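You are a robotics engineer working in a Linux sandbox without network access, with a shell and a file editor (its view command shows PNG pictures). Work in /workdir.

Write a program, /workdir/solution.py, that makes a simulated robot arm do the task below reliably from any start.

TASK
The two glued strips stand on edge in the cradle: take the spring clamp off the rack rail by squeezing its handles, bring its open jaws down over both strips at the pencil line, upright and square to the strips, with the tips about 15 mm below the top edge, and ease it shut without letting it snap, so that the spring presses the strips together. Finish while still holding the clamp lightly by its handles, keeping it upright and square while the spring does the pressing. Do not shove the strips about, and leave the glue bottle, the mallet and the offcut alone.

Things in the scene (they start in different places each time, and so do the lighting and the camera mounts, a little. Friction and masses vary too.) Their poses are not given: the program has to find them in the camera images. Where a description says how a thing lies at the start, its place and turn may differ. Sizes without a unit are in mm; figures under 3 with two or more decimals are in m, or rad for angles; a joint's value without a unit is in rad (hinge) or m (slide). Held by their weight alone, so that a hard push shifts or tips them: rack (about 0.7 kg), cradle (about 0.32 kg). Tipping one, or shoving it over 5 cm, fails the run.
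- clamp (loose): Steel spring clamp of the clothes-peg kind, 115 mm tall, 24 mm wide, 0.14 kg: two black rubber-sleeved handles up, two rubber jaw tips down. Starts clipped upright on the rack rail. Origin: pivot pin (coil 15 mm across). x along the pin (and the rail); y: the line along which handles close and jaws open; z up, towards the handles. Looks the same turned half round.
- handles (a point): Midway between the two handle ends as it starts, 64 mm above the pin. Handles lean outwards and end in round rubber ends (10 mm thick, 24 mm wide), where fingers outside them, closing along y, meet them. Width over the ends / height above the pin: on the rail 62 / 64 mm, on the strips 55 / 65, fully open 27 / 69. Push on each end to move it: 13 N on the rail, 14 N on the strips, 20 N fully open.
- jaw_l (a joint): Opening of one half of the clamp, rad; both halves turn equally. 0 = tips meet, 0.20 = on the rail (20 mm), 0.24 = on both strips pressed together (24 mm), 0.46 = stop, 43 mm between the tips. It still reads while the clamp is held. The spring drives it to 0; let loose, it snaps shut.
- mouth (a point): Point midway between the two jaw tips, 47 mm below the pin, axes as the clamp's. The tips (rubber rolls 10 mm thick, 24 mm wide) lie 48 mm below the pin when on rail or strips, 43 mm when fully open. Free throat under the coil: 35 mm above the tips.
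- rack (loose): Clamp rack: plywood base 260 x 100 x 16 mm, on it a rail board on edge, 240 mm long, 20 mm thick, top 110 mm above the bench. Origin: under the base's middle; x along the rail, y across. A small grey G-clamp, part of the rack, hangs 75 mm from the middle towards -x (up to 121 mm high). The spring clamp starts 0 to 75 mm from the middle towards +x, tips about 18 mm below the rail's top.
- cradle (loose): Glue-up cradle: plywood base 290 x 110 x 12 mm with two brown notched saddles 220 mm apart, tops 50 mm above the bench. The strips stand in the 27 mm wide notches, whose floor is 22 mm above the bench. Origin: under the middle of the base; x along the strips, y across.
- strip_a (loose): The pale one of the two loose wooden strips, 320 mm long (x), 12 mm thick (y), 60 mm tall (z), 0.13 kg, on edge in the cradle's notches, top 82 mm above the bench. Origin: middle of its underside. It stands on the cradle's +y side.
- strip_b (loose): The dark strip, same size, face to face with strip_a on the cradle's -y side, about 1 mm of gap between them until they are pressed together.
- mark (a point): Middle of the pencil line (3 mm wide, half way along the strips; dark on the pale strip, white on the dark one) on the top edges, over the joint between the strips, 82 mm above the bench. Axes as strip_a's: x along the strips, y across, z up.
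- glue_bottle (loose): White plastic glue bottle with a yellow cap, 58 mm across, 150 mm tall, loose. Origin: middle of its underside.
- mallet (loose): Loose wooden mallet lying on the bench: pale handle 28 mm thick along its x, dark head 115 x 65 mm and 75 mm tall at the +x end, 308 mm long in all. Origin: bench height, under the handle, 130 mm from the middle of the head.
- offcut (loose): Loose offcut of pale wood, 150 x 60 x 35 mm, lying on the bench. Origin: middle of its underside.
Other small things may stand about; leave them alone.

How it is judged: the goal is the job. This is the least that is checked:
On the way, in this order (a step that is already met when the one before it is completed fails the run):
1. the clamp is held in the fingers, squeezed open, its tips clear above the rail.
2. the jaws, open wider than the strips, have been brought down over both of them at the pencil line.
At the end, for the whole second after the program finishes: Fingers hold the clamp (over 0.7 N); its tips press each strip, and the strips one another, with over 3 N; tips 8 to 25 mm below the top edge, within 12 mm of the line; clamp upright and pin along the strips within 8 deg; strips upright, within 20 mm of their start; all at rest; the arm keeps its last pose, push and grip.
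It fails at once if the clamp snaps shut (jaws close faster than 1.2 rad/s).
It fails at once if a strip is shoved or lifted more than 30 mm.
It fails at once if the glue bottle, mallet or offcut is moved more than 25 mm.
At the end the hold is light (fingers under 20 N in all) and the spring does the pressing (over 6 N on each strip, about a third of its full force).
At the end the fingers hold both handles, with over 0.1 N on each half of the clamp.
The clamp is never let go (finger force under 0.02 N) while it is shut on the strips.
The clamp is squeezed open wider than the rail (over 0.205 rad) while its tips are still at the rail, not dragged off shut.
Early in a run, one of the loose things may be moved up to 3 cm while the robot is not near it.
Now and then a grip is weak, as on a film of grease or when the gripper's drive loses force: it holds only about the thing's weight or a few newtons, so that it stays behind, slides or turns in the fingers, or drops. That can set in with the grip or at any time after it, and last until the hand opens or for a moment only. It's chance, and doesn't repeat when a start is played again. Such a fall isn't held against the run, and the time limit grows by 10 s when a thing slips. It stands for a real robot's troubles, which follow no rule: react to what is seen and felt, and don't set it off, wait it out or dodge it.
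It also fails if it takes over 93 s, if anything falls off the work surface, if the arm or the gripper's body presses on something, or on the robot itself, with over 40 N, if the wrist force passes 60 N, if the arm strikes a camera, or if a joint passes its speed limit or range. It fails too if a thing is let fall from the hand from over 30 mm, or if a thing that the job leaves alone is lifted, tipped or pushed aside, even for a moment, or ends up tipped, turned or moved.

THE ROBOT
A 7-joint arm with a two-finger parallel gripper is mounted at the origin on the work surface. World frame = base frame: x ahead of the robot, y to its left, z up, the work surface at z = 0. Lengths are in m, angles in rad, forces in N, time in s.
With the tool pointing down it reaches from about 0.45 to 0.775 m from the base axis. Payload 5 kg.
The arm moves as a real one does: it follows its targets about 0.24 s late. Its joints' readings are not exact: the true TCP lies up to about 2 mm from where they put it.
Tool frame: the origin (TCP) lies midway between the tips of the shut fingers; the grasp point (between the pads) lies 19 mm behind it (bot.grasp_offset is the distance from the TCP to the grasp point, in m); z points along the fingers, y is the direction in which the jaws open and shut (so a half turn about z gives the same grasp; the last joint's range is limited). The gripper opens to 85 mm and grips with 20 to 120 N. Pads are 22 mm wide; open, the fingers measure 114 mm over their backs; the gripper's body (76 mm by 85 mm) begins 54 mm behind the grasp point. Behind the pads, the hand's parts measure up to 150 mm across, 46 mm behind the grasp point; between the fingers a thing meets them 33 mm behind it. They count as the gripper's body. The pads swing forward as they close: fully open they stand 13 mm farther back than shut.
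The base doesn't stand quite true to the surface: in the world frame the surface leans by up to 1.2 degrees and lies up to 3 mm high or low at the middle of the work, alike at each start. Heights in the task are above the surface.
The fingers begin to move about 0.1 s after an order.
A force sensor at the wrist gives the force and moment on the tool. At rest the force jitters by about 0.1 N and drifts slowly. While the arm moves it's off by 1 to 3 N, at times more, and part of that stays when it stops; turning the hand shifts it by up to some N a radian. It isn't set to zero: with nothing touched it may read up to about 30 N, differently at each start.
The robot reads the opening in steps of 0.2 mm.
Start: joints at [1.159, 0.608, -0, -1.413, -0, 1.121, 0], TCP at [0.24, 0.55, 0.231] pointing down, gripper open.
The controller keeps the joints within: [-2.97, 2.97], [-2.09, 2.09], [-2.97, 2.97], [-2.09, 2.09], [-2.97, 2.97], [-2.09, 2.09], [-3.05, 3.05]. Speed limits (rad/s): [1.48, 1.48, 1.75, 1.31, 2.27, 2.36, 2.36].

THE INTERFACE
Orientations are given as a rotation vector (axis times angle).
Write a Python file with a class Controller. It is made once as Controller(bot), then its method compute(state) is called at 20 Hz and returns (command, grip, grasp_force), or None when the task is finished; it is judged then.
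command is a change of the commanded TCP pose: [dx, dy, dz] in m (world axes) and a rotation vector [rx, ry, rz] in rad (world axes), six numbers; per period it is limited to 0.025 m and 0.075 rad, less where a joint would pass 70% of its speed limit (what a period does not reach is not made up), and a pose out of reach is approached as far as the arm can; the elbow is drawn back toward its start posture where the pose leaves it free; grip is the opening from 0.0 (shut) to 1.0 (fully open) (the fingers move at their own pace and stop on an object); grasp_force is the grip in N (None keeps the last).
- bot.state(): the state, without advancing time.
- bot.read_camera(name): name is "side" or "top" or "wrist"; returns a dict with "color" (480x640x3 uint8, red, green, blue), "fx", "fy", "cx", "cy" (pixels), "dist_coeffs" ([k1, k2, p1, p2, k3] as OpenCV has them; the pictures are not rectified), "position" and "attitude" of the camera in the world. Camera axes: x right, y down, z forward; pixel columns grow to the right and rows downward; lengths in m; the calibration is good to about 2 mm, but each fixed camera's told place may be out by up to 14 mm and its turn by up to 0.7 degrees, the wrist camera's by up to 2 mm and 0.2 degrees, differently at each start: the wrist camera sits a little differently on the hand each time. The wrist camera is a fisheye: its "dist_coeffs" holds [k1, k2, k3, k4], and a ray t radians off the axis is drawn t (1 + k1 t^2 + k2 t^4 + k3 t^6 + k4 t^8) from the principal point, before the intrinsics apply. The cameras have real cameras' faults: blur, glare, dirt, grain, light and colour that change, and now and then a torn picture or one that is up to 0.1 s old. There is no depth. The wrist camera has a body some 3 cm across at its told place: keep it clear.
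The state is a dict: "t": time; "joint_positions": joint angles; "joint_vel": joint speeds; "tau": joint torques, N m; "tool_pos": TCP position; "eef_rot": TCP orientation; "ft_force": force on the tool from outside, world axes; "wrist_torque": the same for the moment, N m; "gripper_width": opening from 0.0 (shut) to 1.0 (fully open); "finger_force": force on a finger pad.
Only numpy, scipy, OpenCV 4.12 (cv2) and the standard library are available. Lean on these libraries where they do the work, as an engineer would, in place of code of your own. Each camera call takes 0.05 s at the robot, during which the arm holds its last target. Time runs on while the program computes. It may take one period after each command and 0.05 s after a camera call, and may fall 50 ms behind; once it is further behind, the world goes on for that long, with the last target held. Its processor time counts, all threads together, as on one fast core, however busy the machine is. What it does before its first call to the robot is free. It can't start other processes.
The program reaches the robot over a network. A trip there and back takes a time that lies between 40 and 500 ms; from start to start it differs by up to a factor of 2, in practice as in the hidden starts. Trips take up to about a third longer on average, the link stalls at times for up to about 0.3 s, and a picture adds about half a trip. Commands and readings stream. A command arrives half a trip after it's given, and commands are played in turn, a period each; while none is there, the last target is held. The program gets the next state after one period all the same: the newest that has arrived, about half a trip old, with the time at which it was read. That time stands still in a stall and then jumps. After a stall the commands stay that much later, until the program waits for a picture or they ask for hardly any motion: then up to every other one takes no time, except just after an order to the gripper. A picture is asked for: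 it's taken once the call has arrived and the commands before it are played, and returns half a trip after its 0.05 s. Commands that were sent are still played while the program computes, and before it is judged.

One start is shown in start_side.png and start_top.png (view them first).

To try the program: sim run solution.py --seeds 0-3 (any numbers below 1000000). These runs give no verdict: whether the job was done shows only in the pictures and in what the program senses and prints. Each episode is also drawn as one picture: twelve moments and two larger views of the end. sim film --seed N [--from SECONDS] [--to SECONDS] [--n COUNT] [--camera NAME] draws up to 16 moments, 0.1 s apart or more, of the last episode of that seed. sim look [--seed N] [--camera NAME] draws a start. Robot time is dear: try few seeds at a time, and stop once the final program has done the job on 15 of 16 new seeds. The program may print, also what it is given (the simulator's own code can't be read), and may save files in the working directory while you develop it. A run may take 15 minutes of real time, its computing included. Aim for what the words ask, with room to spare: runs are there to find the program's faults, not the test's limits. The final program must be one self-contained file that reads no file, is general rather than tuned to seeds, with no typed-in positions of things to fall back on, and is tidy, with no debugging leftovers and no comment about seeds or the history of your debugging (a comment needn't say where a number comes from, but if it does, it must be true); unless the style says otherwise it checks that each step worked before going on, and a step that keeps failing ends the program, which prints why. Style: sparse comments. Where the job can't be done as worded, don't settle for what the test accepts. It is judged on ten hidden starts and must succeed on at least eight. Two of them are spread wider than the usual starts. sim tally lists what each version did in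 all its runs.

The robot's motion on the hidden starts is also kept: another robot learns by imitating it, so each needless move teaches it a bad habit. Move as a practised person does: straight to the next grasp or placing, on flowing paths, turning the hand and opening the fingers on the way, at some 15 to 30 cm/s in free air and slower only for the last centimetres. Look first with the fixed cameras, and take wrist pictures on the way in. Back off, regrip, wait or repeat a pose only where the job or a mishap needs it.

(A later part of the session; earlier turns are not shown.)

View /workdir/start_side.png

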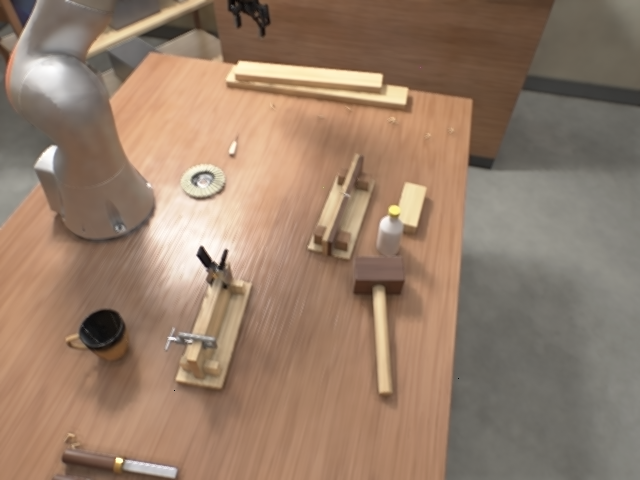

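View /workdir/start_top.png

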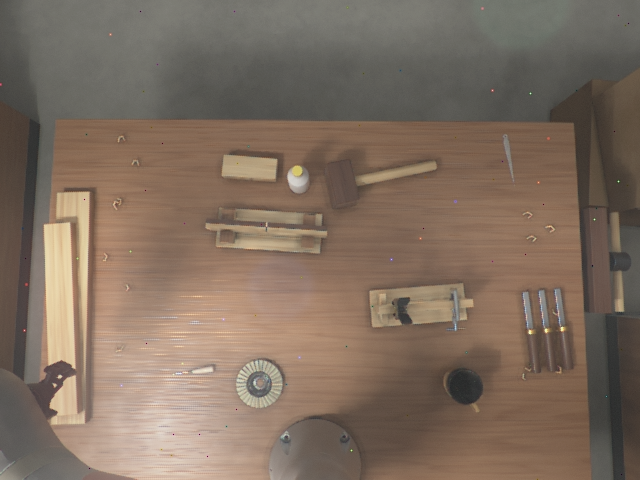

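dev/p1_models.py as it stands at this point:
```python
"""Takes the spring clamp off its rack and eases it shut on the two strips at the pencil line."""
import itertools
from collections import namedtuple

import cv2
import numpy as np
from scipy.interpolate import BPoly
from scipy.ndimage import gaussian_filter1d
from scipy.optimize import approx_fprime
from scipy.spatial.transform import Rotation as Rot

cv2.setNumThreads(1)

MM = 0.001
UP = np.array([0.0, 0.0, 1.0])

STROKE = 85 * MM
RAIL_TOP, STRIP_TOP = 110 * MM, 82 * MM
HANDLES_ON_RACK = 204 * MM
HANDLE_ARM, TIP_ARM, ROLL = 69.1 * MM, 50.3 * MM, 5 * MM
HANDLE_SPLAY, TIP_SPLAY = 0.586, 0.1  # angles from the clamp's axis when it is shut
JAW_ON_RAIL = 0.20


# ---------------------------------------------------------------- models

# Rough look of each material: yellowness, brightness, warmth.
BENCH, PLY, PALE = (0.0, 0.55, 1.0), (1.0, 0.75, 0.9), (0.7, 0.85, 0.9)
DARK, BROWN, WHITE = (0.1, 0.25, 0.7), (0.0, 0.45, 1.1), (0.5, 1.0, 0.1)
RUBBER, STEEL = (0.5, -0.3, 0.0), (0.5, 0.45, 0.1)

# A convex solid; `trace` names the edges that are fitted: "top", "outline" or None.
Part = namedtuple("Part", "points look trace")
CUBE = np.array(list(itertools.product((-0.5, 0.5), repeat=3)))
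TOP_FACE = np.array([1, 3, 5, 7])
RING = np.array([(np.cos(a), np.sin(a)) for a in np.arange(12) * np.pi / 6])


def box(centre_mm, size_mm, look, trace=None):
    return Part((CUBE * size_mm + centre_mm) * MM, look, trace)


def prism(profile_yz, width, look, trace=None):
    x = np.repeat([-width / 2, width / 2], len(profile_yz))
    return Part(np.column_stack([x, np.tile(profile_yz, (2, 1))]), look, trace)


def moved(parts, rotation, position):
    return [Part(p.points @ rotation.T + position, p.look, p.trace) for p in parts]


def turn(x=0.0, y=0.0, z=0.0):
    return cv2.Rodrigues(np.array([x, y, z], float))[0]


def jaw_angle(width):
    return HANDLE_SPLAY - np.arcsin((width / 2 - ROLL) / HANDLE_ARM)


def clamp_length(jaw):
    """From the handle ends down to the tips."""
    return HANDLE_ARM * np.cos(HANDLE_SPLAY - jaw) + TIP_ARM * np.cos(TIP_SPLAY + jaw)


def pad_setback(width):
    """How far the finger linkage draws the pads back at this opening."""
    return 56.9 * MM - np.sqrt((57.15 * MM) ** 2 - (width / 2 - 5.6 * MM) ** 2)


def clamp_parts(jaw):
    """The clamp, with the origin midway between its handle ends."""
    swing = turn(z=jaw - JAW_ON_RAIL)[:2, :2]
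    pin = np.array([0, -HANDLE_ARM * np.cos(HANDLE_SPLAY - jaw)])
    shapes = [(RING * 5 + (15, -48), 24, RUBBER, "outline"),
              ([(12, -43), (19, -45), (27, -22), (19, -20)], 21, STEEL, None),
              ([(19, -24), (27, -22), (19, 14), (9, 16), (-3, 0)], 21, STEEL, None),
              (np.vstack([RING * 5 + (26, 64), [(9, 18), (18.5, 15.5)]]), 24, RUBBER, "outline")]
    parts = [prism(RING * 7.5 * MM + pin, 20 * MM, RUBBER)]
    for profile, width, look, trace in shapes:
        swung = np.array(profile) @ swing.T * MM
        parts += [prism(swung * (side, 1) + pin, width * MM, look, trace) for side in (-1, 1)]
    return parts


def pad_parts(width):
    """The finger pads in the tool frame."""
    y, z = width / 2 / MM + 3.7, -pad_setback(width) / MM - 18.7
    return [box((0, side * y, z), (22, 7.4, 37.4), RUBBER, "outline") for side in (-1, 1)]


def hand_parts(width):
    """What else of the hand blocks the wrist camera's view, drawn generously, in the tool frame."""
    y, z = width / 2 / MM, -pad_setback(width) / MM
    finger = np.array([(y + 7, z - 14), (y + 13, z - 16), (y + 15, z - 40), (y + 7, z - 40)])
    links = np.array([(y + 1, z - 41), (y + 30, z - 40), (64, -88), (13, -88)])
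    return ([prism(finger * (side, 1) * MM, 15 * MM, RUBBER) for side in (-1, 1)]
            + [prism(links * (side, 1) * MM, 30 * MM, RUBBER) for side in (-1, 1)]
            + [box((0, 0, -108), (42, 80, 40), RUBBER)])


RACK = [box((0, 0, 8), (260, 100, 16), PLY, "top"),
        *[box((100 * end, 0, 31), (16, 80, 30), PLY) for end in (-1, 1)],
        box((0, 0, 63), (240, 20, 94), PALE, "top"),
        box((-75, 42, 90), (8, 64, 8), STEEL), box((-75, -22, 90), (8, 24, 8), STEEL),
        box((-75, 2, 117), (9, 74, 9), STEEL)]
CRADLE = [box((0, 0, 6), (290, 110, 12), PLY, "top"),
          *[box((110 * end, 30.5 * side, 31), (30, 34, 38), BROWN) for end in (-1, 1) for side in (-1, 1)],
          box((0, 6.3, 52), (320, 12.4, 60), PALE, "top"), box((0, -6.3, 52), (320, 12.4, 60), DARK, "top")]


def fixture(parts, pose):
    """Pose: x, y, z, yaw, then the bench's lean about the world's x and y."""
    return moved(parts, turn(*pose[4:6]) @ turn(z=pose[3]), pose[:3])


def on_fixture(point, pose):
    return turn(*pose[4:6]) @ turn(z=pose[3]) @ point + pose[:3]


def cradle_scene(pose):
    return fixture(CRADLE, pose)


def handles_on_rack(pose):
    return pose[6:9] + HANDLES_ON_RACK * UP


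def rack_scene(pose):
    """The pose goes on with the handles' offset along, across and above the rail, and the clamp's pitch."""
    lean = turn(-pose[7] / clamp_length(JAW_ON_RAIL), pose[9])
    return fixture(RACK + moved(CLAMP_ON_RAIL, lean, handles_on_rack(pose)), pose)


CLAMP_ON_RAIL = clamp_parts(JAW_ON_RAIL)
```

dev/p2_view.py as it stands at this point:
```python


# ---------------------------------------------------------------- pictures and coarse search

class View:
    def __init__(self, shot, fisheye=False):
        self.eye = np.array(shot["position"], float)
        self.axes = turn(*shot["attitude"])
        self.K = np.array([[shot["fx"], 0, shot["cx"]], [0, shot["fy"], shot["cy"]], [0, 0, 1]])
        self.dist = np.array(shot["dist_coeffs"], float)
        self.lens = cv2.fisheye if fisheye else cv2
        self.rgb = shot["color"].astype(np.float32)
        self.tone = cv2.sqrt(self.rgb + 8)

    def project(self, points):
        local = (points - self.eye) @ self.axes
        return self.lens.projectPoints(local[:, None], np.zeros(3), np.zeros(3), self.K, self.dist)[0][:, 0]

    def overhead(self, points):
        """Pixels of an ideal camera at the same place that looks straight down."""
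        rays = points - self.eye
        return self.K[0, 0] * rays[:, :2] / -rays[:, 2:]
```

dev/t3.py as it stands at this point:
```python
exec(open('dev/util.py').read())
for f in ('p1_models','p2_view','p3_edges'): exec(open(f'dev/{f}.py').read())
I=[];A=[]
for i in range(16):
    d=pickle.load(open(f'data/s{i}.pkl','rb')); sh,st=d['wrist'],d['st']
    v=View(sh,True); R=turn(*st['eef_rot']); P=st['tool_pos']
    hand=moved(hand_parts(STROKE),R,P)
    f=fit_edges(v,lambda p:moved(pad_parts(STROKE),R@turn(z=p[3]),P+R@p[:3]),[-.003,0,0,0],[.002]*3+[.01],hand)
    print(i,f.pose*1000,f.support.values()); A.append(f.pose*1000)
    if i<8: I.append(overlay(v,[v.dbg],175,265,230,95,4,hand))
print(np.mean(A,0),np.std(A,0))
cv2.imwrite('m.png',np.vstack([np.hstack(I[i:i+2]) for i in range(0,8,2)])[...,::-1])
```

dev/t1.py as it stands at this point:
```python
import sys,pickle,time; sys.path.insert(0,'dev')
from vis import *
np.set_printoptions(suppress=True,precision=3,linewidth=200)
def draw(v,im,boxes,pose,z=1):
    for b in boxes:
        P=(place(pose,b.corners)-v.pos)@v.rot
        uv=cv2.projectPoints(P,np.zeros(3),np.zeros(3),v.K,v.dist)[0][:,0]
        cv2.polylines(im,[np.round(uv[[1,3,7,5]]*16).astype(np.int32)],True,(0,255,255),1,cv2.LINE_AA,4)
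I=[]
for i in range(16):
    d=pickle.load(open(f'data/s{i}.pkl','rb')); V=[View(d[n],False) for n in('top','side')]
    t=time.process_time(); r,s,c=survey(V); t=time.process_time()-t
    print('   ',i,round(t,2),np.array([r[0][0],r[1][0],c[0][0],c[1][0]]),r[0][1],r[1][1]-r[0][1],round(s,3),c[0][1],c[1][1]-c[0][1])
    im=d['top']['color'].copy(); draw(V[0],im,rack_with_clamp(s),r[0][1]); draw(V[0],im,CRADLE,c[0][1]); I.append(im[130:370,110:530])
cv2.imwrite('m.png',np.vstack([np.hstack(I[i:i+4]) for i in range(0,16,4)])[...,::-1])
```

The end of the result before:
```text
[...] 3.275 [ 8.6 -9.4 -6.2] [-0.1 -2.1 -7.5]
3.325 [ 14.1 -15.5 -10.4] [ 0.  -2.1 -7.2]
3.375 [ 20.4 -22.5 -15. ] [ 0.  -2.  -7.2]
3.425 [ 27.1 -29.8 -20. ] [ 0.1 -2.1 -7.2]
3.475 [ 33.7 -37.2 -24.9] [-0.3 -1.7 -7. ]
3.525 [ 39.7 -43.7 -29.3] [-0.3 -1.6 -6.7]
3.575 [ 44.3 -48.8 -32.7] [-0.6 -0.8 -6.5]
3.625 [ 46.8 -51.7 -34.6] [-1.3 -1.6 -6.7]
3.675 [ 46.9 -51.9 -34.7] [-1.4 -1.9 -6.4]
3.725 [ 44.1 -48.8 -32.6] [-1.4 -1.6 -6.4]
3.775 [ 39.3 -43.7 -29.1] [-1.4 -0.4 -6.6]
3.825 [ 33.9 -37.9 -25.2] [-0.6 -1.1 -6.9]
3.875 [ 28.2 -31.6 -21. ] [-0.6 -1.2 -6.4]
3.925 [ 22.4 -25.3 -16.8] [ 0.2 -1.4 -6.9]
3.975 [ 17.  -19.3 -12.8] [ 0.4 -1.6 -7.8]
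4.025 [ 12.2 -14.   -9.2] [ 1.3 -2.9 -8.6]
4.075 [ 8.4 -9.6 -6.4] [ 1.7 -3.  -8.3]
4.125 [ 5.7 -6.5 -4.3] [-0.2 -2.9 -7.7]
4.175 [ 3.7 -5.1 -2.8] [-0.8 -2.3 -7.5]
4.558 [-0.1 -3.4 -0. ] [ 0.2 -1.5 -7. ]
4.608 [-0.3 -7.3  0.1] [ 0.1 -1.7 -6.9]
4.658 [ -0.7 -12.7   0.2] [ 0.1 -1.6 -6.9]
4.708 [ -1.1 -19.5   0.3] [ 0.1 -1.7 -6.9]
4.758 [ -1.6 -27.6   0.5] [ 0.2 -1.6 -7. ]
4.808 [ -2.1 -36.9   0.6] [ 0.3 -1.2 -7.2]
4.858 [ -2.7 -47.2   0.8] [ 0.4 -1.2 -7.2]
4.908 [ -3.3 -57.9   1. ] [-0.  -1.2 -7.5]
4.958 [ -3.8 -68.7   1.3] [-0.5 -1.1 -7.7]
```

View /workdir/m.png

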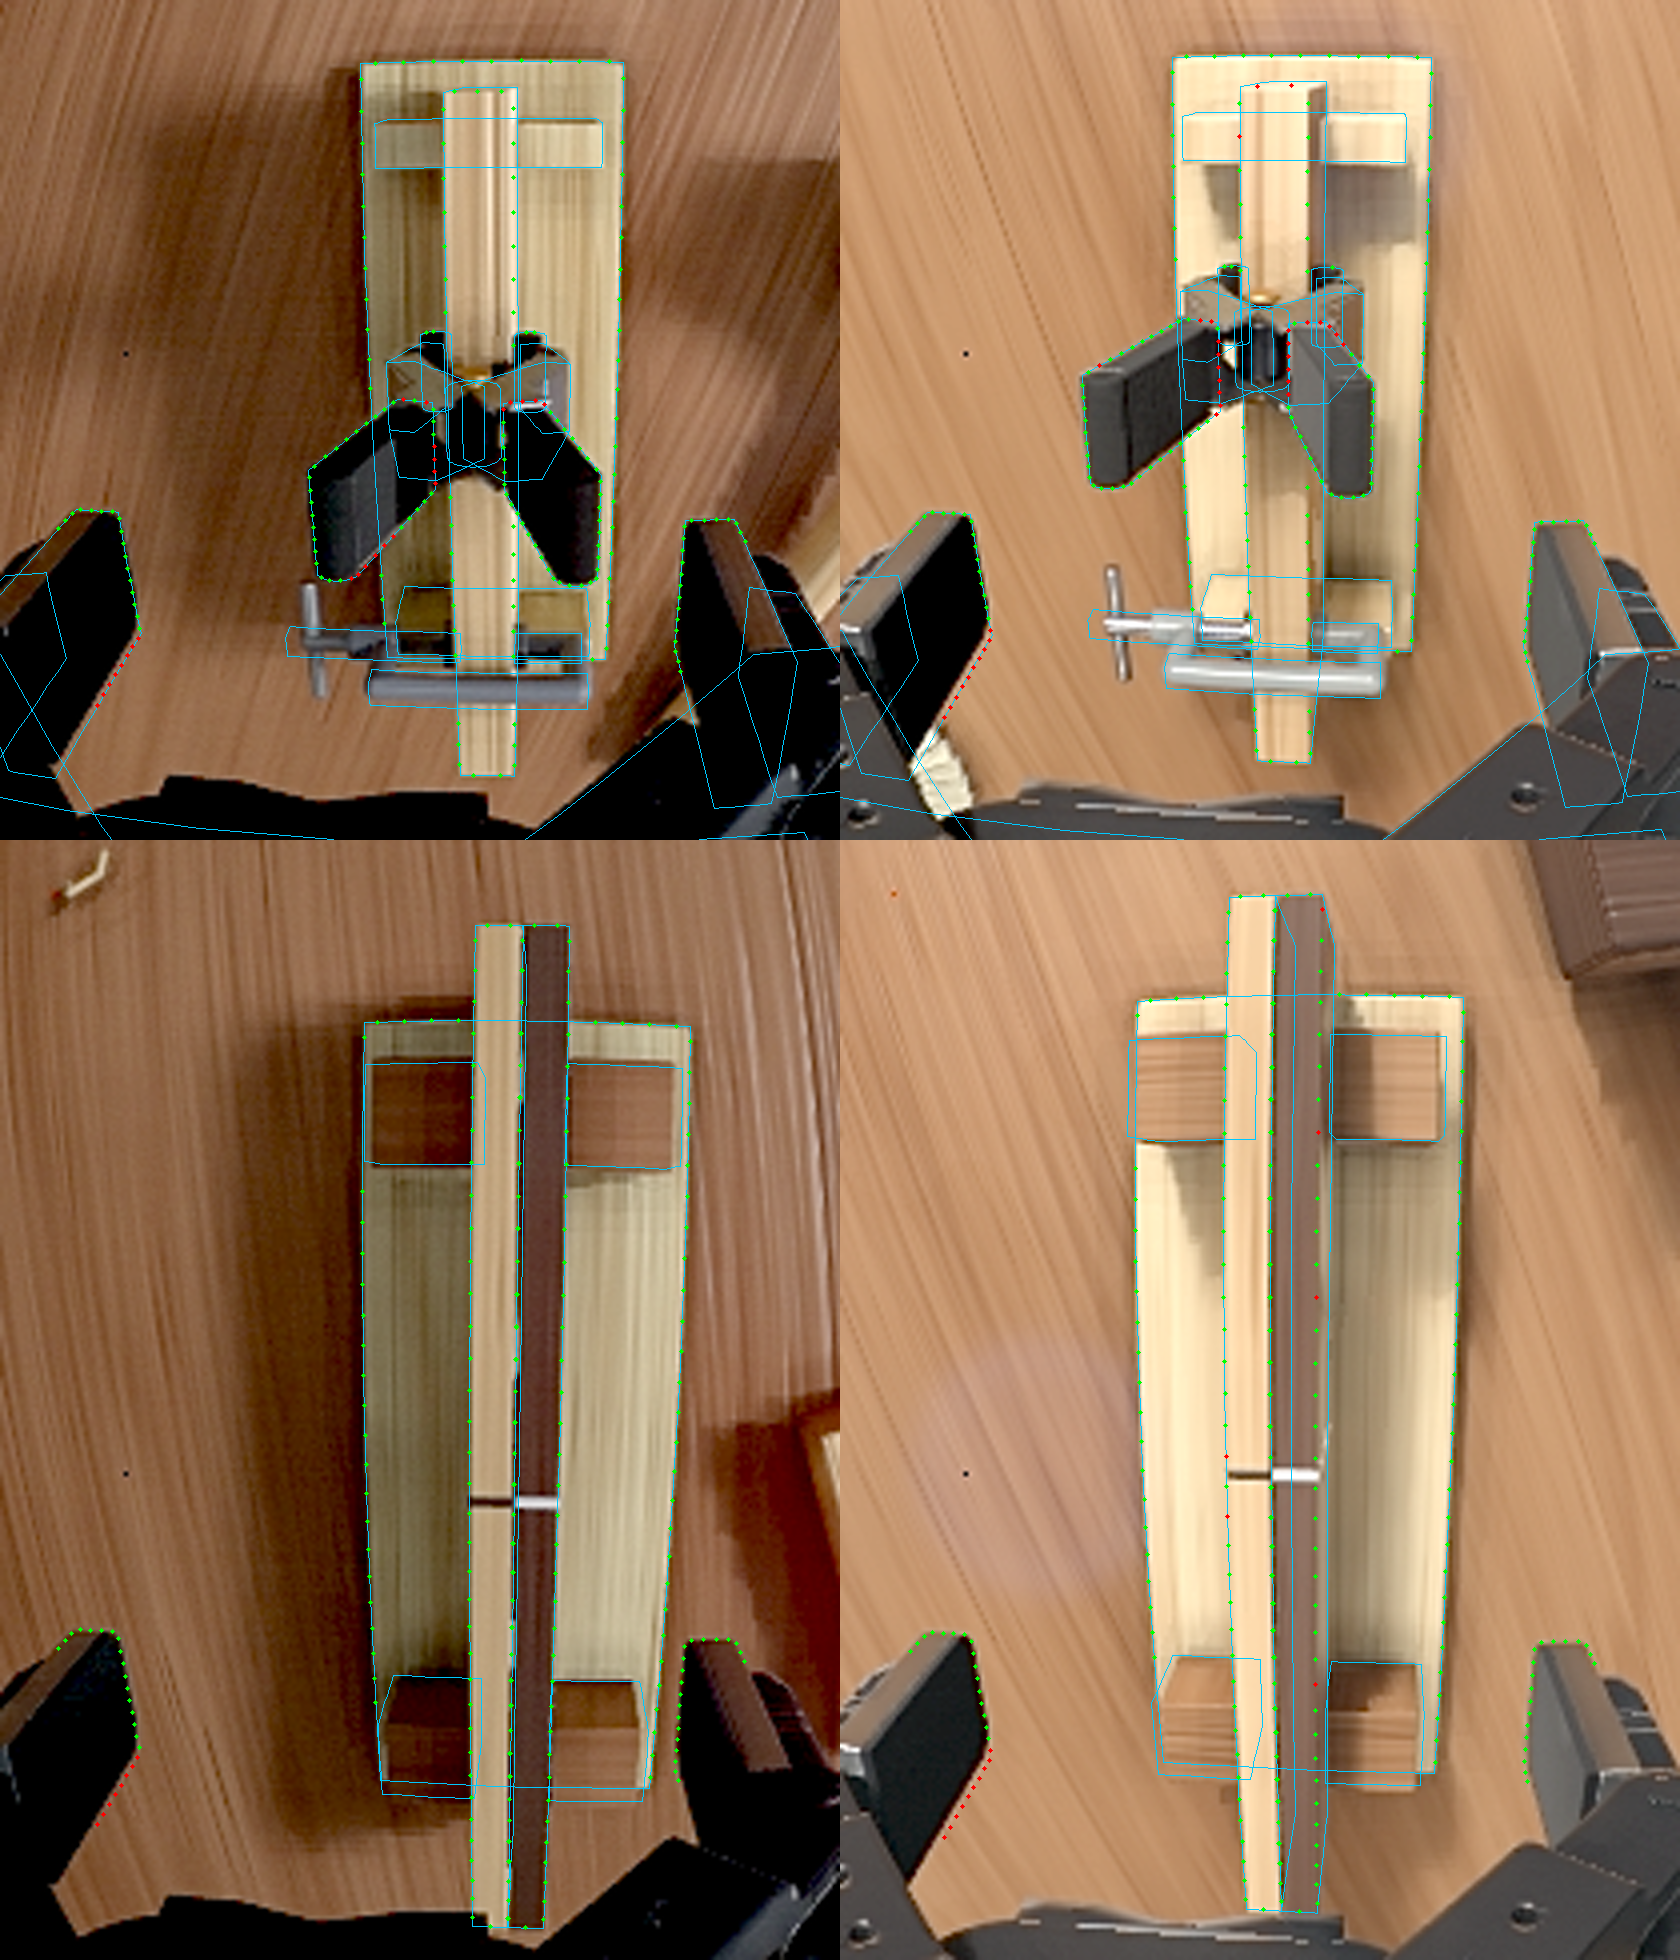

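```bash
cd /workdir; sed -i 's/(22, 7.4, 37.4)/(21, 7.4, 37.4)/; s/(110 \* end, 30.5 \* side, 31), (30, 34, 38)/(110 * end, 29.3 * side, 31), (30, 31.5, 38)/; s/(-75, 42, 90), (8, 64, 8)/(-75, 39, 88), (7, 58, 7)/; s/(-75, -22, 90), (8, 24, 8)/(-75, -22, 88), (7, 24, 7)/; s/(-75, 2, 117), (9, 74, 9)/(-75, 2, 117), (8, 74, 8)/' dev/p1_models.py
cat >> dev/p2_view.py <<'E'


Match = namedtuple("Match", "score pose")


def best_of(matches):
    return max(matches, key=lambda m: m.score)


def altered(pose, index, change):
    pose = np.array(pose, float)
    pose[index] += change
    return pose


class Plan:
    """A picture redrawn on the plane of the bench, as one layer for each entry of a look."""

    def __init__(self, view, centre, reach, step, blockers=()):
        self.eye, self.step = view.eye, step
        self.origin = np.asarray(centre[:2]) - reach
        size = int(2 * reach / step) + 1
        to_ray = np.column_stack([(step, 0, 0), (0, step, 0), np.append(self.origin, 0) - self.eye])
        maps = view.lens.initUndistortRectifyMap(view.K, view.dist, view.axes, np.linalg.inv(to_ray),
                                                 (size, size), cv2.CV_32FC1)
        r, g, b = cv2.split(cv2.remap(view.soft, *maps, cv2.INTER_LINEAR, borderMode=cv2.BORDER_REPLICATE))
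        total = r + g + b + 60
        yellow = cv2.GaussianBlur(np.clip((2 * g - r - b) / total, -0.15, 0.15), (0, 0), 0.8)
        self.layers = [yellow, np.log(total), (r - b) / total]
        for layer in self.layers:
            neutral = float(np.median(layer[::4, ::4]))
            for part in blockers:
                self.fill(layer, self.pixels(part.points), neutral)

    @staticmethod
    def fill(image, pixels, value):
        cv2.fillConvexPoly(image, cv2.convexHull(np.round(pixels * 16).astype(np.int32)), value, shift=4)

    def pixels(self, points):
        rays = points - self.eye
        return (self.eye[:2] - rays[:, :2] * self.eye[2] / rays[:, 2:] - self.origin) / self.step

    def match(self, scene, pose, reach):
        """Draws the scene and slides it by up to `reach` to where it correlates best."""
        parts = sorted(scene(pose), key=lambda p: (round(p.points[:, 2].max(), 2),
                                                   -np.linalg.norm(p.points.mean(0) - self.eye)))
        outlines = [self.pixels(p.points) for p in parts]
        rim, play = int(16 * MM / self.step), int(np.ceil(reach / self.step))
        x, y, w, h = np.add(cv2.boundingRect(np.vstack(outlines).astype(np.float32)), (-rim, -rim, 2 * rim, 2 * rim))
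        drawn = np.full((h, w, 4), BENCH + (0,), np.float32)
        for part, outline in zip(parts, outlines):
            self.fill(drawn, outline - (x, y), part.look + (1,))
        mask = cv2.dilate(drawn[..., 3], cv2.getStructuringElement(cv2.MORPH_ELLIPSE, (2 * rim + 1,) * 2))
        score = 0
        for layer, model, weight in zip(self.layers, cv2.split(cv2.GaussianBlur(drawn, (0, 0), 0.8)), (0.45, 0.35, 0.2)):
            window = cv2.getRectSubPix(layer, (w + 2 * play, h + 2 * play), (x + (w - 1) / 2, y + (h - 1) / 2))
            fit = cv2.matchTemplate(window, model, cv2.TM_CCOEFF_NORMED, mask=mask)
            score = score + weight * np.nan_to_num(fit, posinf=0, neginf=0).clip(-1, 1)
        _, best, _, at = cv2.minMaxLoc(score)
        parallax = 1 - 50 * MM / self.eye[2]
        return Match(best, altered(pose, [0, 1], (np.array(at) - play) * self.step * parallax))

    def vary(self, scene, pose, reach, index, changes):
        return best_of(self.match(scene, altered(pose, index, c), reach) for c in changes)


def plywood_patches(view, count):
    """Poses of the base-sized rectangles near the arm that are yellowest against their surroundings."""
    plan = Plan(view, (0.45, 0), 0.75, 8 * MM)
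    yellow = plan.layers[0]
    u, v = np.meshgrid(*[np.arange(-24, 25) * plan.step] * 2)
    yaws = np.radians(np.arange(0, 180, 5))
    contrasts = []
    for c, s in zip(np.cos(yaws), np.sin(yaws)):
        outside = np.maximum(abs(u * c + v * s) - 138 * MM, abs(v * c - u * s) - 52 * MM)
        inner, outer = (outside < 0) & (outside > -25 * MM), (outside > 4 * MM) & (outside < 28 * MM)
        contrasts.append(cv2.filter2D(yellow, -1, (inner / inner.sum() - outer / outer.sum()).astype(np.float32)))
    score, which = np.max(contrasts, 0), np.argmax(contrasts, 0)
    x, y = np.meshgrid(*[start + np.arange(len(yellow)) * plan.step for start in plan.origin])
    score[(np.hypot(x, y) < 0.36) | (np.hypot(x, y) > 0.83) | (x < 0.1)] = -1
    patches = []
    for _ in range(count):
        at = np.unravel_index(score.argmax(), score.shape)
        patches.append(np.array([x[at], y[at], 0, yaws[which[at]], 0, 0]))
        score[np.hypot(x - x[at], y - y[at]) < 0.12] = -1
    return patches


def survey(top, side):
    """Rough poses of the rack and the cradle from the two fixed cameras."""
    racks, cradles = [], []
    for patch in plywood_patches(top, 4):
        plan = Plan(top, patch, 0.3, 5 * MM)
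        racks.append(best_of(plan.vary(rack_scene, np.r_[patch, slide * MM, 0, 0, 0], 30 * MM, YAW, (0, np.pi))
                             for slide in (12, 38, 63)))
        cradles.append(plan.vary(cradle_scene, np.r_[patch, 0, 0], 30 * MM, YAW, np.radians([-5, 0, 5, 175, 180, 185])))

    def confirmed(scene, matches):
        results = []
        for _, pose in sorted(matches, key=lambda m: -m.score)[:2]:
            plan = Plan(top, pose, 0.3, 3.5 * MM)
            match = plan.vary(scene, pose, 10 * MM, YAW, np.radians([-5, -2.5, 0, 2.5, 5]))
            if scene is rack_scene:
                match = plan.vary(scene, match.pose, 7 * MM, SLIDE, np.arange(-12, 13, 6) * MM)
            other = Plan(side, pose, 0.42, 5 * MM).match(scene, match.pose, 45 * MM)
            results.append(Match(0.65 * match.score + 0.35 * other.score, match.pose))
        return results

    pairs = itertools.product(confirmed(rack_scene, racks), confirmed(cradle_scene, cradles))
    return max(pairs, key=lambda p: p[0].score + p[1].score - (np.linalg.norm(p[0].pose[:2] - p[1].pose[:2]) < 0.1))
E
python3 - <<'E'
s=open('/workdir/dev/p1_models.py').read()
s=s.replace('''for side in (-1, 1)],
          box((0, 6.3, 52), (320, 12.4, 60), PALE, "top"), box((0, -6.3, 52), (320, 12.4, 60), DARK, "top")]
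''','''for side in (-1, 1)]]
STRIPS = [box((0, 6.3, 52), (320, 12.4, 60), PALE, "top"), box((0, -6.3, 52), (320, 12.4, 60), DARK, "top"),
          box((0, -6.5, 82), (3, 12, 0.1), WHITE, "outline")]
YAW, SLIDE = 3, 6
''').replace('''    return fixture(CRADLE, pose)
''','''    """The pose goes on with the strips' offset along and across the cradle."""
    return fixture(CRADLE + moved(STRIPS, np.eye(3), (*pose[6:8], 0)), pose)
''')
open('/workdir/dev/p1_models.py','w').write(s)
s=open('/workdir/dev/p2_view.py').read()
s=s.replace('''        self.tone = cv2.sqrt(self.rgb + 8)
''','''        self.tone = cv2.sqrt(self.rgb + 8)
        self.soft = cv2.GaussianBlur(self.rgb, (0, 0), 0.9)
''')
open('/workdir/dev/p2_view.py','w').write(s)
E
cat > dev/t1.py <<'E'
exec(open('dev/util.py').read())
for f in ('p1_models','p2_view','p3_edges'): exec(open(f'dev/{f}.py').read().replace("        return results","        print(np.array([m.score for m in matches]),np.array([m.score for m in results]),end=' ');return results"))
I=[]
for i in range(16):
    d=pickle.load(open(f'data/s{i}.pkl','rb')); t=time.process_time(); V=[View(d[n]) for n in('top','side')]
    r,c=survey(*V); t=time.process_time()-t
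    print(i,round(t,2),r.pose[[0,1,3,6]],c.pose[[0,1,3]])
E
python3 dev/t1.py
```

```text
[0.4  0.66 0.4  0.44] [0.53 0.39] [0.66 0.37 0.55 0.41] [0.71 0.6 ] 0 0.61 [0.5  0.25 1.18 0.04] [ 0.54 -0.08  1.66]
[0.75 0.34 0.29 0.26] [0.73 0.31] [0.3  0.64 0.32 0.3 ] [0.66 0.32] 1 0.57 [ 0.58 -0.2   1.92  0.03] [0.6  0.3  1.44]
[0.67 0.37 0.46 0.26] [0.64 0.39] [0.43 0.74 0.34 0.21] [0.72 0.37] 2 0.56 [0.54 0.31 1.22 0.05] [ 0.59 -0.24  1.22]
[0.5  0.65 0.34 0.2 ] [0.68 0.42] [0.47 0.32 0.34 0.22] [0.41 0.34] 3 0.56 [ 0.53 -0.2   1.66  0.05] [0.42 0.69 3.14]
[0.7  0.42 0.43 0.23] [0.48 0.38] [0.41 0.75 0.47 0.22] [0.72 0.4 ] 4 0.57 [0.62 0.18 1.22 0.06] [ 0.49 -0.31  0.96]
[0.72 0.51 0.33 0.23] [0.66 0.46] [0.28 0.36 0.62 0.2 ] [0.52 0.43] 5 0.58 [ 0.55 -0.31  1.4   0.04] [0.62 0.27 1.13]
[0.59 0.36 0.32 0.23] [0.42 0.25] [0.24 0.69 0.2  0.23] [0.7  0.23] 6 0.52 [0.42 0.31 1.48 0.02] [ 0.63 -0.23  1.05]
[0.37 0.45 0.75 0.24] [0.63 0.42] [0.65 0.47 0.4  0.26] [0.53 0.45] 7 0.54 [ 0.6  -0.18  1.35  0.06] [0.57 0.33 1.57]
[0.71 0.37 0.47 0.33] [0.59 0.4 ] [0.39 0.74 0.47 0.22] [0.73 0.43] 8 0.54 [0.48 0.28 1.83 0.04] [ 0.51 -0.27  1.22]
[0.63 0.24 0.43 0.25] [0.66 0.48] [0.28 0.52 0.23 0.16] [0.52 0.28] 9 0.54 [ 0.59 -0.1   1.79  0.05] [0.5  0.25 2.05]
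[0.71 0.42 0.4  0.32] [0.63 0.37] [0.38 0.72 0.35 0.47] [0.73 0.54] 10 0.55 [0.63 0.19 1.31 0.05] [ 0.51 -0.28  1.88]
[0.4  0.66 0.38 0.38] [0.58 0.34] [0.68 0.38 0.52 0.36] [0.71 0.58] 11 0.57 [0.44 0.24 1.18 0.04] [ 0.53 -0.22  0.87]
[0.74 0.36 0.47 0.5 ] [0.75 0.41] [0.37 0.66 0.22 0.35] [0.65 0.37] 12 0.53 [ 0.43 -0.18  1.31  0.07] [0.56 0.32 1.4 ]
[0.59 0.4  0.34 0.3 ] [0.62 0.33] [0.34 0.59 0.26 0.25] [0.62 0.33] 13 0.51 [ 0.49 -0.11  1.4   0.01] [0.48 0.31 1.48]
[0.74 0.3  0.52 0.4 ] [0.73 0.41] [0.39 0.57 0.36 0.3 ] [0.53 0.37] 14 0.52 [ 0.46 -0.29  1.88  0.05] [0.59 0.19 1.79]
[0.72 0.34 0.45 0.26] [0.69 0.4 ] [0.34 0.65 0.31 0.42] [0.67 0.54] 15 0.56 [0.52 0.38 1.22 0.02] [ 0.56 -0.3   1.05]
```

```bash
cd /workdir; cat > dev/t5.py <<'E'
exec(open('dev/util.py').read())
for f in ('p1_models','p2_view','p3_edges'): exec(open(f'dev/{f}.py').read())
I=[]
for i in (3,7,5):
    d=pickle.load(open(f'data/s{i}.pkl','rb')); V=[View(d[n]) for n in('top','side')]
    P=plywood_patches(V[0],6); print(np.array(P)[:,:4])
    p=min(P,key=lambda p:np.linalg.norm(p[:2]-(.55,.3)))
    pl=Plan(V[0],p,.25,.0035)
    print(pl.vary(cradle_scene,np.r_[p,0,0],.05,YAW,np.radians(np.arange(-10,11,2))))
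    I.append(np.hstack([cv2.resize(cv2.normalize(l,None,0,255,cv2.NORM_MINMAX),None,fx=3,fy=3) for l in pl.layers]))
cv2.imwrite('m.png',np.vstack(I))
E
python3 dev/t5.py
```

View /workdir/m.png

```text
[[ 0.4   0.67  0.    0.  ]
 [ 0.53 -0.21  0.    1.66]
 [ 0.28  0.66  0.    0.17]
 [ 0.1   0.58  0.    0.61]
 [ 0.46  0.32  0.    1.75]
 [ 0.48  0.2   0.    1.75]]
Match(score=0.592825710773468, pose=array([0.47, 0.27, 0.  , 1.71, 0.  , 0.  , 0.  , 0.  ]))
[[ 0.57  0.33  0.    1.57]
 [ 0.41  0.67  0.    0.09]
 [ 0.6  -0.19  0.    1.31]
 [ 0.1   0.59  0.    0.7 ]
 [ 0.24  0.59  0.    2.53]
 [ 0.32  0.75  0.    1.57]]
Match(score=0.6779404282569885, pose=array([0.57, 0.34, 0.  , 1.57, 0.  , 0.  , 0.  , 0.  ]))
[[ 0.56 -0.31  0.    1.4 ]
 [ 0.41  0.67  0.    0.09]
 [ 0.62  0.27  0.    1.13]
 [ 0.8   0.17  0.    1.66]
 [ 0.29  0.67  0.    0.09]
 [ 0.16  0.75  0.    1.57]]
Match(score=0.6343151330947876, pose=array([0.62, 0.27, 0.  , 1.17, 0.  , 0.  , 0.  , 0.  ]))
[ WARN:0@1.112] global loadsave.cpp:1063 imwrite_ Unsupported depth image for selected encoder is fallbacked to CV_8U.
```

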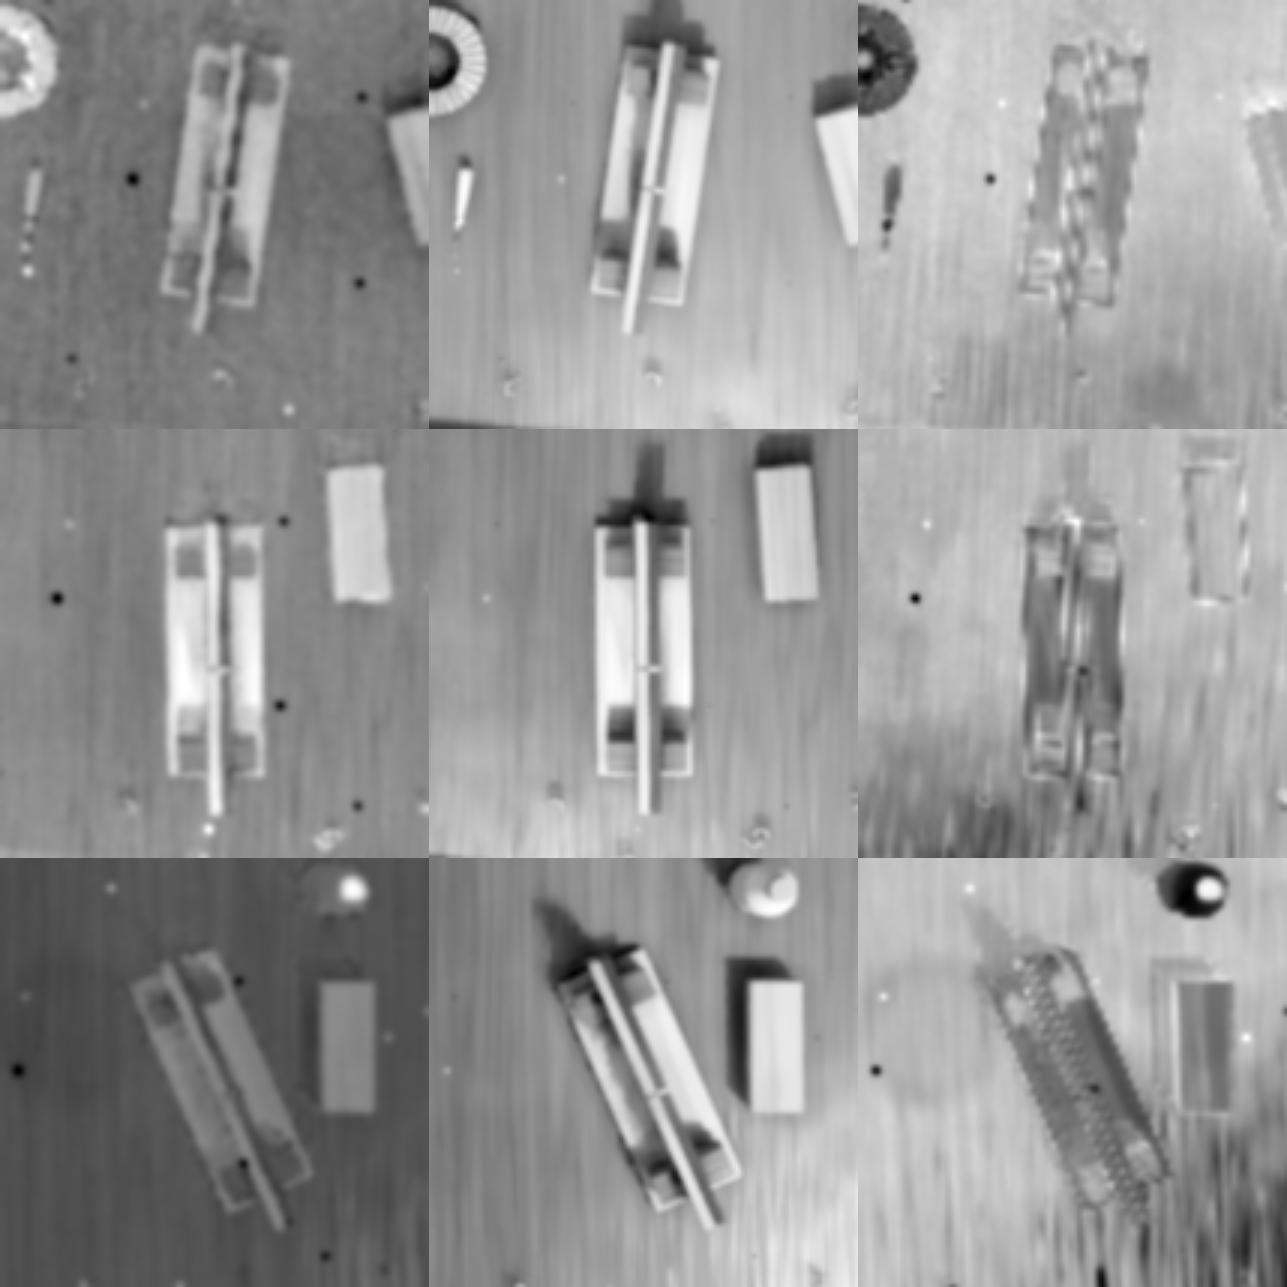

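```bash
cd /workdir; python3 - <<'E'
s=open('dev/p2_view.py').read()
s=s[:s.index('class Plan:')]+'''def fill(image, pixels, value):
    cv2.fillConvexPoly(image, cv2.convexHull(np.round(pixels * 16).astype(np.int32)), value, shift=4)


def draw(parts, outlines, shape, rim):
    """One layer for each entry of a look, and a mask that takes in `rim` pixels of bench."""
    image = np.full((*shape, 4), BENCH + (0,), np.float32)
    for part, outline in zip(parts, outlines):
        yellow, bright, warm = part.look
        fill(image, outline, (yellow, bright - SHADE, warm, 1))
        if len(outline) == len(CUBE):
            fill(image, outline[TOP_FACE], (yellow, bright, warm, 1))
    mask = cv2.dilate(image[..., 3], cv2.getStructuringElement(cv2.MORPH_ELLIPSE, (2 * rim + 1,) * 2))
    return cv2.split(cv2.GaussianBlur(image, (0, 0), 0.8))[:3], mask


class Plan:
    """A picture redrawn on the plane of the bench, as one layer for each entry of a look."""

    def __init__(self, view, centre, reach, step, blockers=()):
        self.eye, self.step = view.eye, step
        self.origin = np.asarray(centre[:2]) - reach
        size = int(2 * reach / step) + 1
        to_ray = np.column_stack([(step, 0, 0), (0, step, 0), np.append(self.origin, 0) - self.eye])
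        maps = view.lens.initUndistortRectifyMap(view.K, view.dist, view.axes, np.linalg.inv(to_ray),
                                                 (size, size), cv2.CV_32FC1)
        r, g, b = cv2.split(cv2.remap(view.soft, *maps, cv2.INTER_LINEAR, borderMode=cv2.BORDER_REPLICATE))
        total = r + g + b + 60
        yellow = cv2.GaussianBlur(np.clip((2 * g - r - b) / total, -0.15, 0.15), (0, 0), 0.8)
        self.layers = [yellow, np.log(total), (r - b) / total]
        for layer in self.layers:
            neutral = float(np.median(layer[::4, ::4]))
            for part in blockers:
                fill(layer, self.pixels(part.points), neutral)

    def pixels(self, points):
        rays = points - self.eye
        return (self.eye[:2] - rays[:, :2] * self.eye[2] / rays[:, 2:] - self.origin) / self.step

    def match(self, scene, pose, reach):
        """Draws the scene and slides it by up to `reach` to where it correlates best."""
        parts = sorted(scene(pose), key=lambda p: p.points[:, 2].max() - 0.1 * np.hypot(*(p.points.mean(0) - self.eye)[:2]))
        outlines = [self.pixels(p.points) for p in parts]
        rim, play = int(16 * MM / self.step), int(np.ceil(reach / self.step))
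        x, y, w, h = np.add(cv2.boundingRect(np.vstack(outlines).astype(np.float32)), (-rim, -rim, 2 * rim, 2 * rim))
        drawn, mask = draw(parts, [outline - (x, y) for outline in outlines], (h, w), rim)
        score = 0
        for layer, model, weight in zip(self.layers, drawn, (0.45, 0.35, 0.2)):
            window = cv2.getRectSubPix(layer, (w + 2 * play, h + 2 * play), (x + (w - 1) / 2, y + (h - 1) / 2))
            score = score + weight * correlate(window, model, mask)
        _, best, _, at = cv2.minMaxLoc(score)
        parallax = 1 - 50 * MM / self.eye[2]
        return Match(best, altered(pose, [0, 1], (np.array(at) - play) * self.step * parallax))

    def vary(self, scene, pose, reach, index, changes):
        return best_of(self.match(scene, altered(pose, index, c), reach) for c in changes)

    def candidates(self, parts, count):
        """Poses near the arm at which the yellow layer resembles these parts, give or take half a turn."""
        half = int(0.16 / self.step)
        yaws = np.radians(np.arange(0, 180, 6))
        scores = []
        for yaw in yaws:
            outlines = [p.points[:, :2] / self.step + half for p in moved(parts, turn(z=yaw), 0)]
            drawn, _ = draw(parts, outlines, (2 * half + 1,) * 2, 0)
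            scores.append(correlate(self.layers[0], drawn[0]))
        score, which = np.max(scores, 0), np.argmax(scores, 0)
        x, y = np.meshgrid(*[start + (half + np.arange(len(score))) * self.step for start in self.origin])
        score[(np.hypot(x, y) < 0.35) | (np.hypot(x, y) > 0.85) | (x < 0.1)] = -1
        for _ in range(count):
            at = np.unravel_index(score.argmax(), score.shape)
            yield np.array([x[at], y[at], 0, yaws[which[at]], 0, 0])
            score[np.hypot(x - x[at], y - y[at]) < 0.1] = -1


def correlate(image, model, mask=None):
    score = cv2.matchTemplate(image, model, cv2.TM_CCOEFF_NORMED, mask=mask)
    return np.nan_to_num(score, posinf=0, neginf=0).clip(-1, 1)


def survey(top, side):
    """Rough matches of the rack and of the cradle from the two fixed cameras."""
    wide, plan, side_plan = (Plan(view, (0.45, 0), 0.9, step * MM) for view, step in ((top, 9), (top, 4.5), (side, 5)))
    racks = [best_of(plan.vary(rack_scene, np.r_[pose, slide * MM, 0, 0, 0], 30 * MM, YAW, (0, np.pi))
                     for slide in (12, 38, 63)) for pose in wide.candidates(RACK, 4)]
    cradles = [plan.vary(cradle_scene, np.r_[pose, 0, 0], 30 * MM, YAW, np.radians([-3, 3, 177, 183]))
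               for pose in wide.candidates(CRADLE + STRIPS, 4)]

    def confirmed(scene, matches):
        for _, pose in sorted(matches, key=lambda m: -m.score)[:2]:
            match = plan.vary(scene, pose, 9 * MM, YAW, np.radians([-4, -2, 0, 2, 4]))
            if scene is rack_scene:
                match = plan.vary(scene, match.pose, 4 * MM, SLIDE, np.arange(-12, 13, 6) * MM)
            yield Match(0.65 * match.score + 0.35 * side_plan.match(scene, match.pose, 45 * MM).score, match.pose)

    pairs = itertools.product(confirmed(rack_scene, racks), confirmed(cradle_scene, cradles))
    return max(pairs, key=lambda p: p[0].score + p[1].score - (np.linalg.norm(p[0].pose[:2] - p[1].pose[:2]) < 0.1))
'''
open('dev/p2_view.py','w').write(s)
s=open('dev/p1_models.py').read()
s=s.replace('(1.0, 0.75, 0.9), (0.7, 0.85, 0.9)','(1.0, 0.78, 0.75), (0.7, 0.9, 0.85)').replace('(0.1, 0.25, 0.7), (0.0, 0.45, 1.1)','(0.0, 0.25, 0.7), (0.0, 0.5, 1.1)')
s=s.replace('(0.5, -0.3, 0.0), (0.5, 0.45, 0.1)\n','(0.5, 0.0, 0.0), (0.5, 0.55, 0.1)\nSHADE = 0.3  # how much darker a side is than a top\n')
s=s.replace('[(12, -43), (19, -45), (27, -22), (19, -20)]','[(12, -43), (19, -45), (24, -32), (27, -22), (19, -20)]')
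open('dev/p1_models.py','w').write(s)
E
cat > dev/t1.py <<'E'
exec(open('dev/util.py').read())
for f in ('p1_models','p2_view','p3_edges'): exec(open(f'dev/{f}.py').read().replace("    return max(pairs","    pairs=list(pairs);S=lambda l:np.array([m.score for m in l]);print(S(racks),S(cradles),S(pairs[0]),S(pairs[3]),end=' ');return max(pairs"))
I=[]
for i in range(16):
    d=pickle.load(open(f'data/s{i}.pkl','rb')); t=time.process_time(); V=[View(d[n]) for n in('top','side')]
    r,c=survey(*V); t=time.process_time()-t
    print(i,round(t,2),r.pose[[0,1,3,6]],c.pose[[0,1,3]])
E
python3 dev/t1.py
```

```text
[0.7  0.42 0.39 0.34] [0.7  0.39 0.36 0.41] [0.58 0.77] [0.39 0.53] 0 0.53 [0.5  0.25 1.15 0.04] [ 0.53 -0.09  1.69]
[0.74 0.35 0.42 0.28] [0.7  0.28 0.33 0.32] [0.76 0.71] [0.37 0.33] 1 0.51 [ 0.58 -0.2   1.92  0.03] [0.59 0.31 1.45]
[0.69 0.36 0.27 0.37] [0.8  0.43 0.28 0.3 ] [0.69 0.8 ] [0.33 0.39] 2 0.52 [0.54 0.31 1.26 0.05] [ 0.59 -0.24  1.2 ]
[0.65 0.33 0.34 0.33] [0.64 0.25 0.33 0.41] [0.71 0.63] [0.31 0.52] 3 0.48 [ 0.53 -0.2   1.64  0.05] [0.47 0.27 1.73]
[0.41 0.52 0.37 0.38] [0.71 0.42 0.37 0.42] [0.5  0.75] [0.36 0.57] 4 0.53 [0.62 0.18 1.22 0.06] [ 0.49 -0.32  0.93]
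[0.71 0.38 0.46 0.47] [0.21 0.45 0.29 0.25] [0.68 0.51] [0.41 0.36] 5 0.51 [ 0.55 -0.3   1.4   0.03] [0.61 0.25 1.17]
[0.61 0.31 0.32 0.27] [0.68 0.3  0.29 0.41] [0.46 0.75] [0.3  0.53] 6 0.49 [0.42 0.32 1.5  0.02] [ 0.63 -0.23  1.06]
[0.76 0.38 0.37 0.34] [0.67 0.33 0.4  0.28] [0.65 0.58] [0.26 0.36] 7 0.49 [ 0.6  -0.18  1.36  0.06] [0.57 0.33 1.55]
[0.75 0.36 0.34 0.38] [0.75 0.39 0.34 0.46] [0.62 0.78] [0.35 0.56] 8 0.51 [0.48 0.28 1.82 0.04] [ 0.51 -0.27  1.24]
[0.65 0.26 0.49 0.25] [0.59 0.32 0.29 0.17] [0.68 0.61] [0.53 0.32] 9 0.49 [ 0.59 -0.1   1.78  0.05] [0.5  0.25 2.08]
[0.72 0.43 0.39 0.39] [0.75 0.37 0.46 0.37] [0.66 0.75] [0.4  0.55] 10 0.48 [0.63 0.18 1.26 0.05] [ 0.51 -0.28  1.87]
[0.4  0.42 0.38 0.33] [0.74 0.28 0.39 0.22] [0.37 0.76] [0.28 0.41] 11 0.5 [0.32 0.71 0.1  0.07] [ 0.53 -0.22  0.86]
[0.72 0.33 0.44 0.34] [0.72 0.35 0.37 0.34] [0.77 0.71] [0.39 0.31] 12 0.48 [ 0.43 -0.18  1.33  0.06] [0.56 0.32 1.41]
[0.57 0.39 0.33 0.37] [0.59 0.3  0.3  0.18] [0.64 0.67] [0.36 0.4 ] 13 0.48 [ 0.49 -0.11  1.4   0.01] [0.49 0.32 1.48]
[0.76 0.31 0.39 0.3 ] [0.6  0.32 0.3  0.35] [0.75 0.61] [0.35 0.45] 14 0.48 [ 0.46 -0.29  1.88  0.05] [0.59 0.19 1.76]
[0.71 0.36 0.4  0.34] [0.69 0.33 0.32 0.25] [0.72 0.78] [0.37 0.36] 15 0.51 [0.52 0.38 1.22 0.01] [ 0.56 -0.3   1.03]
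```

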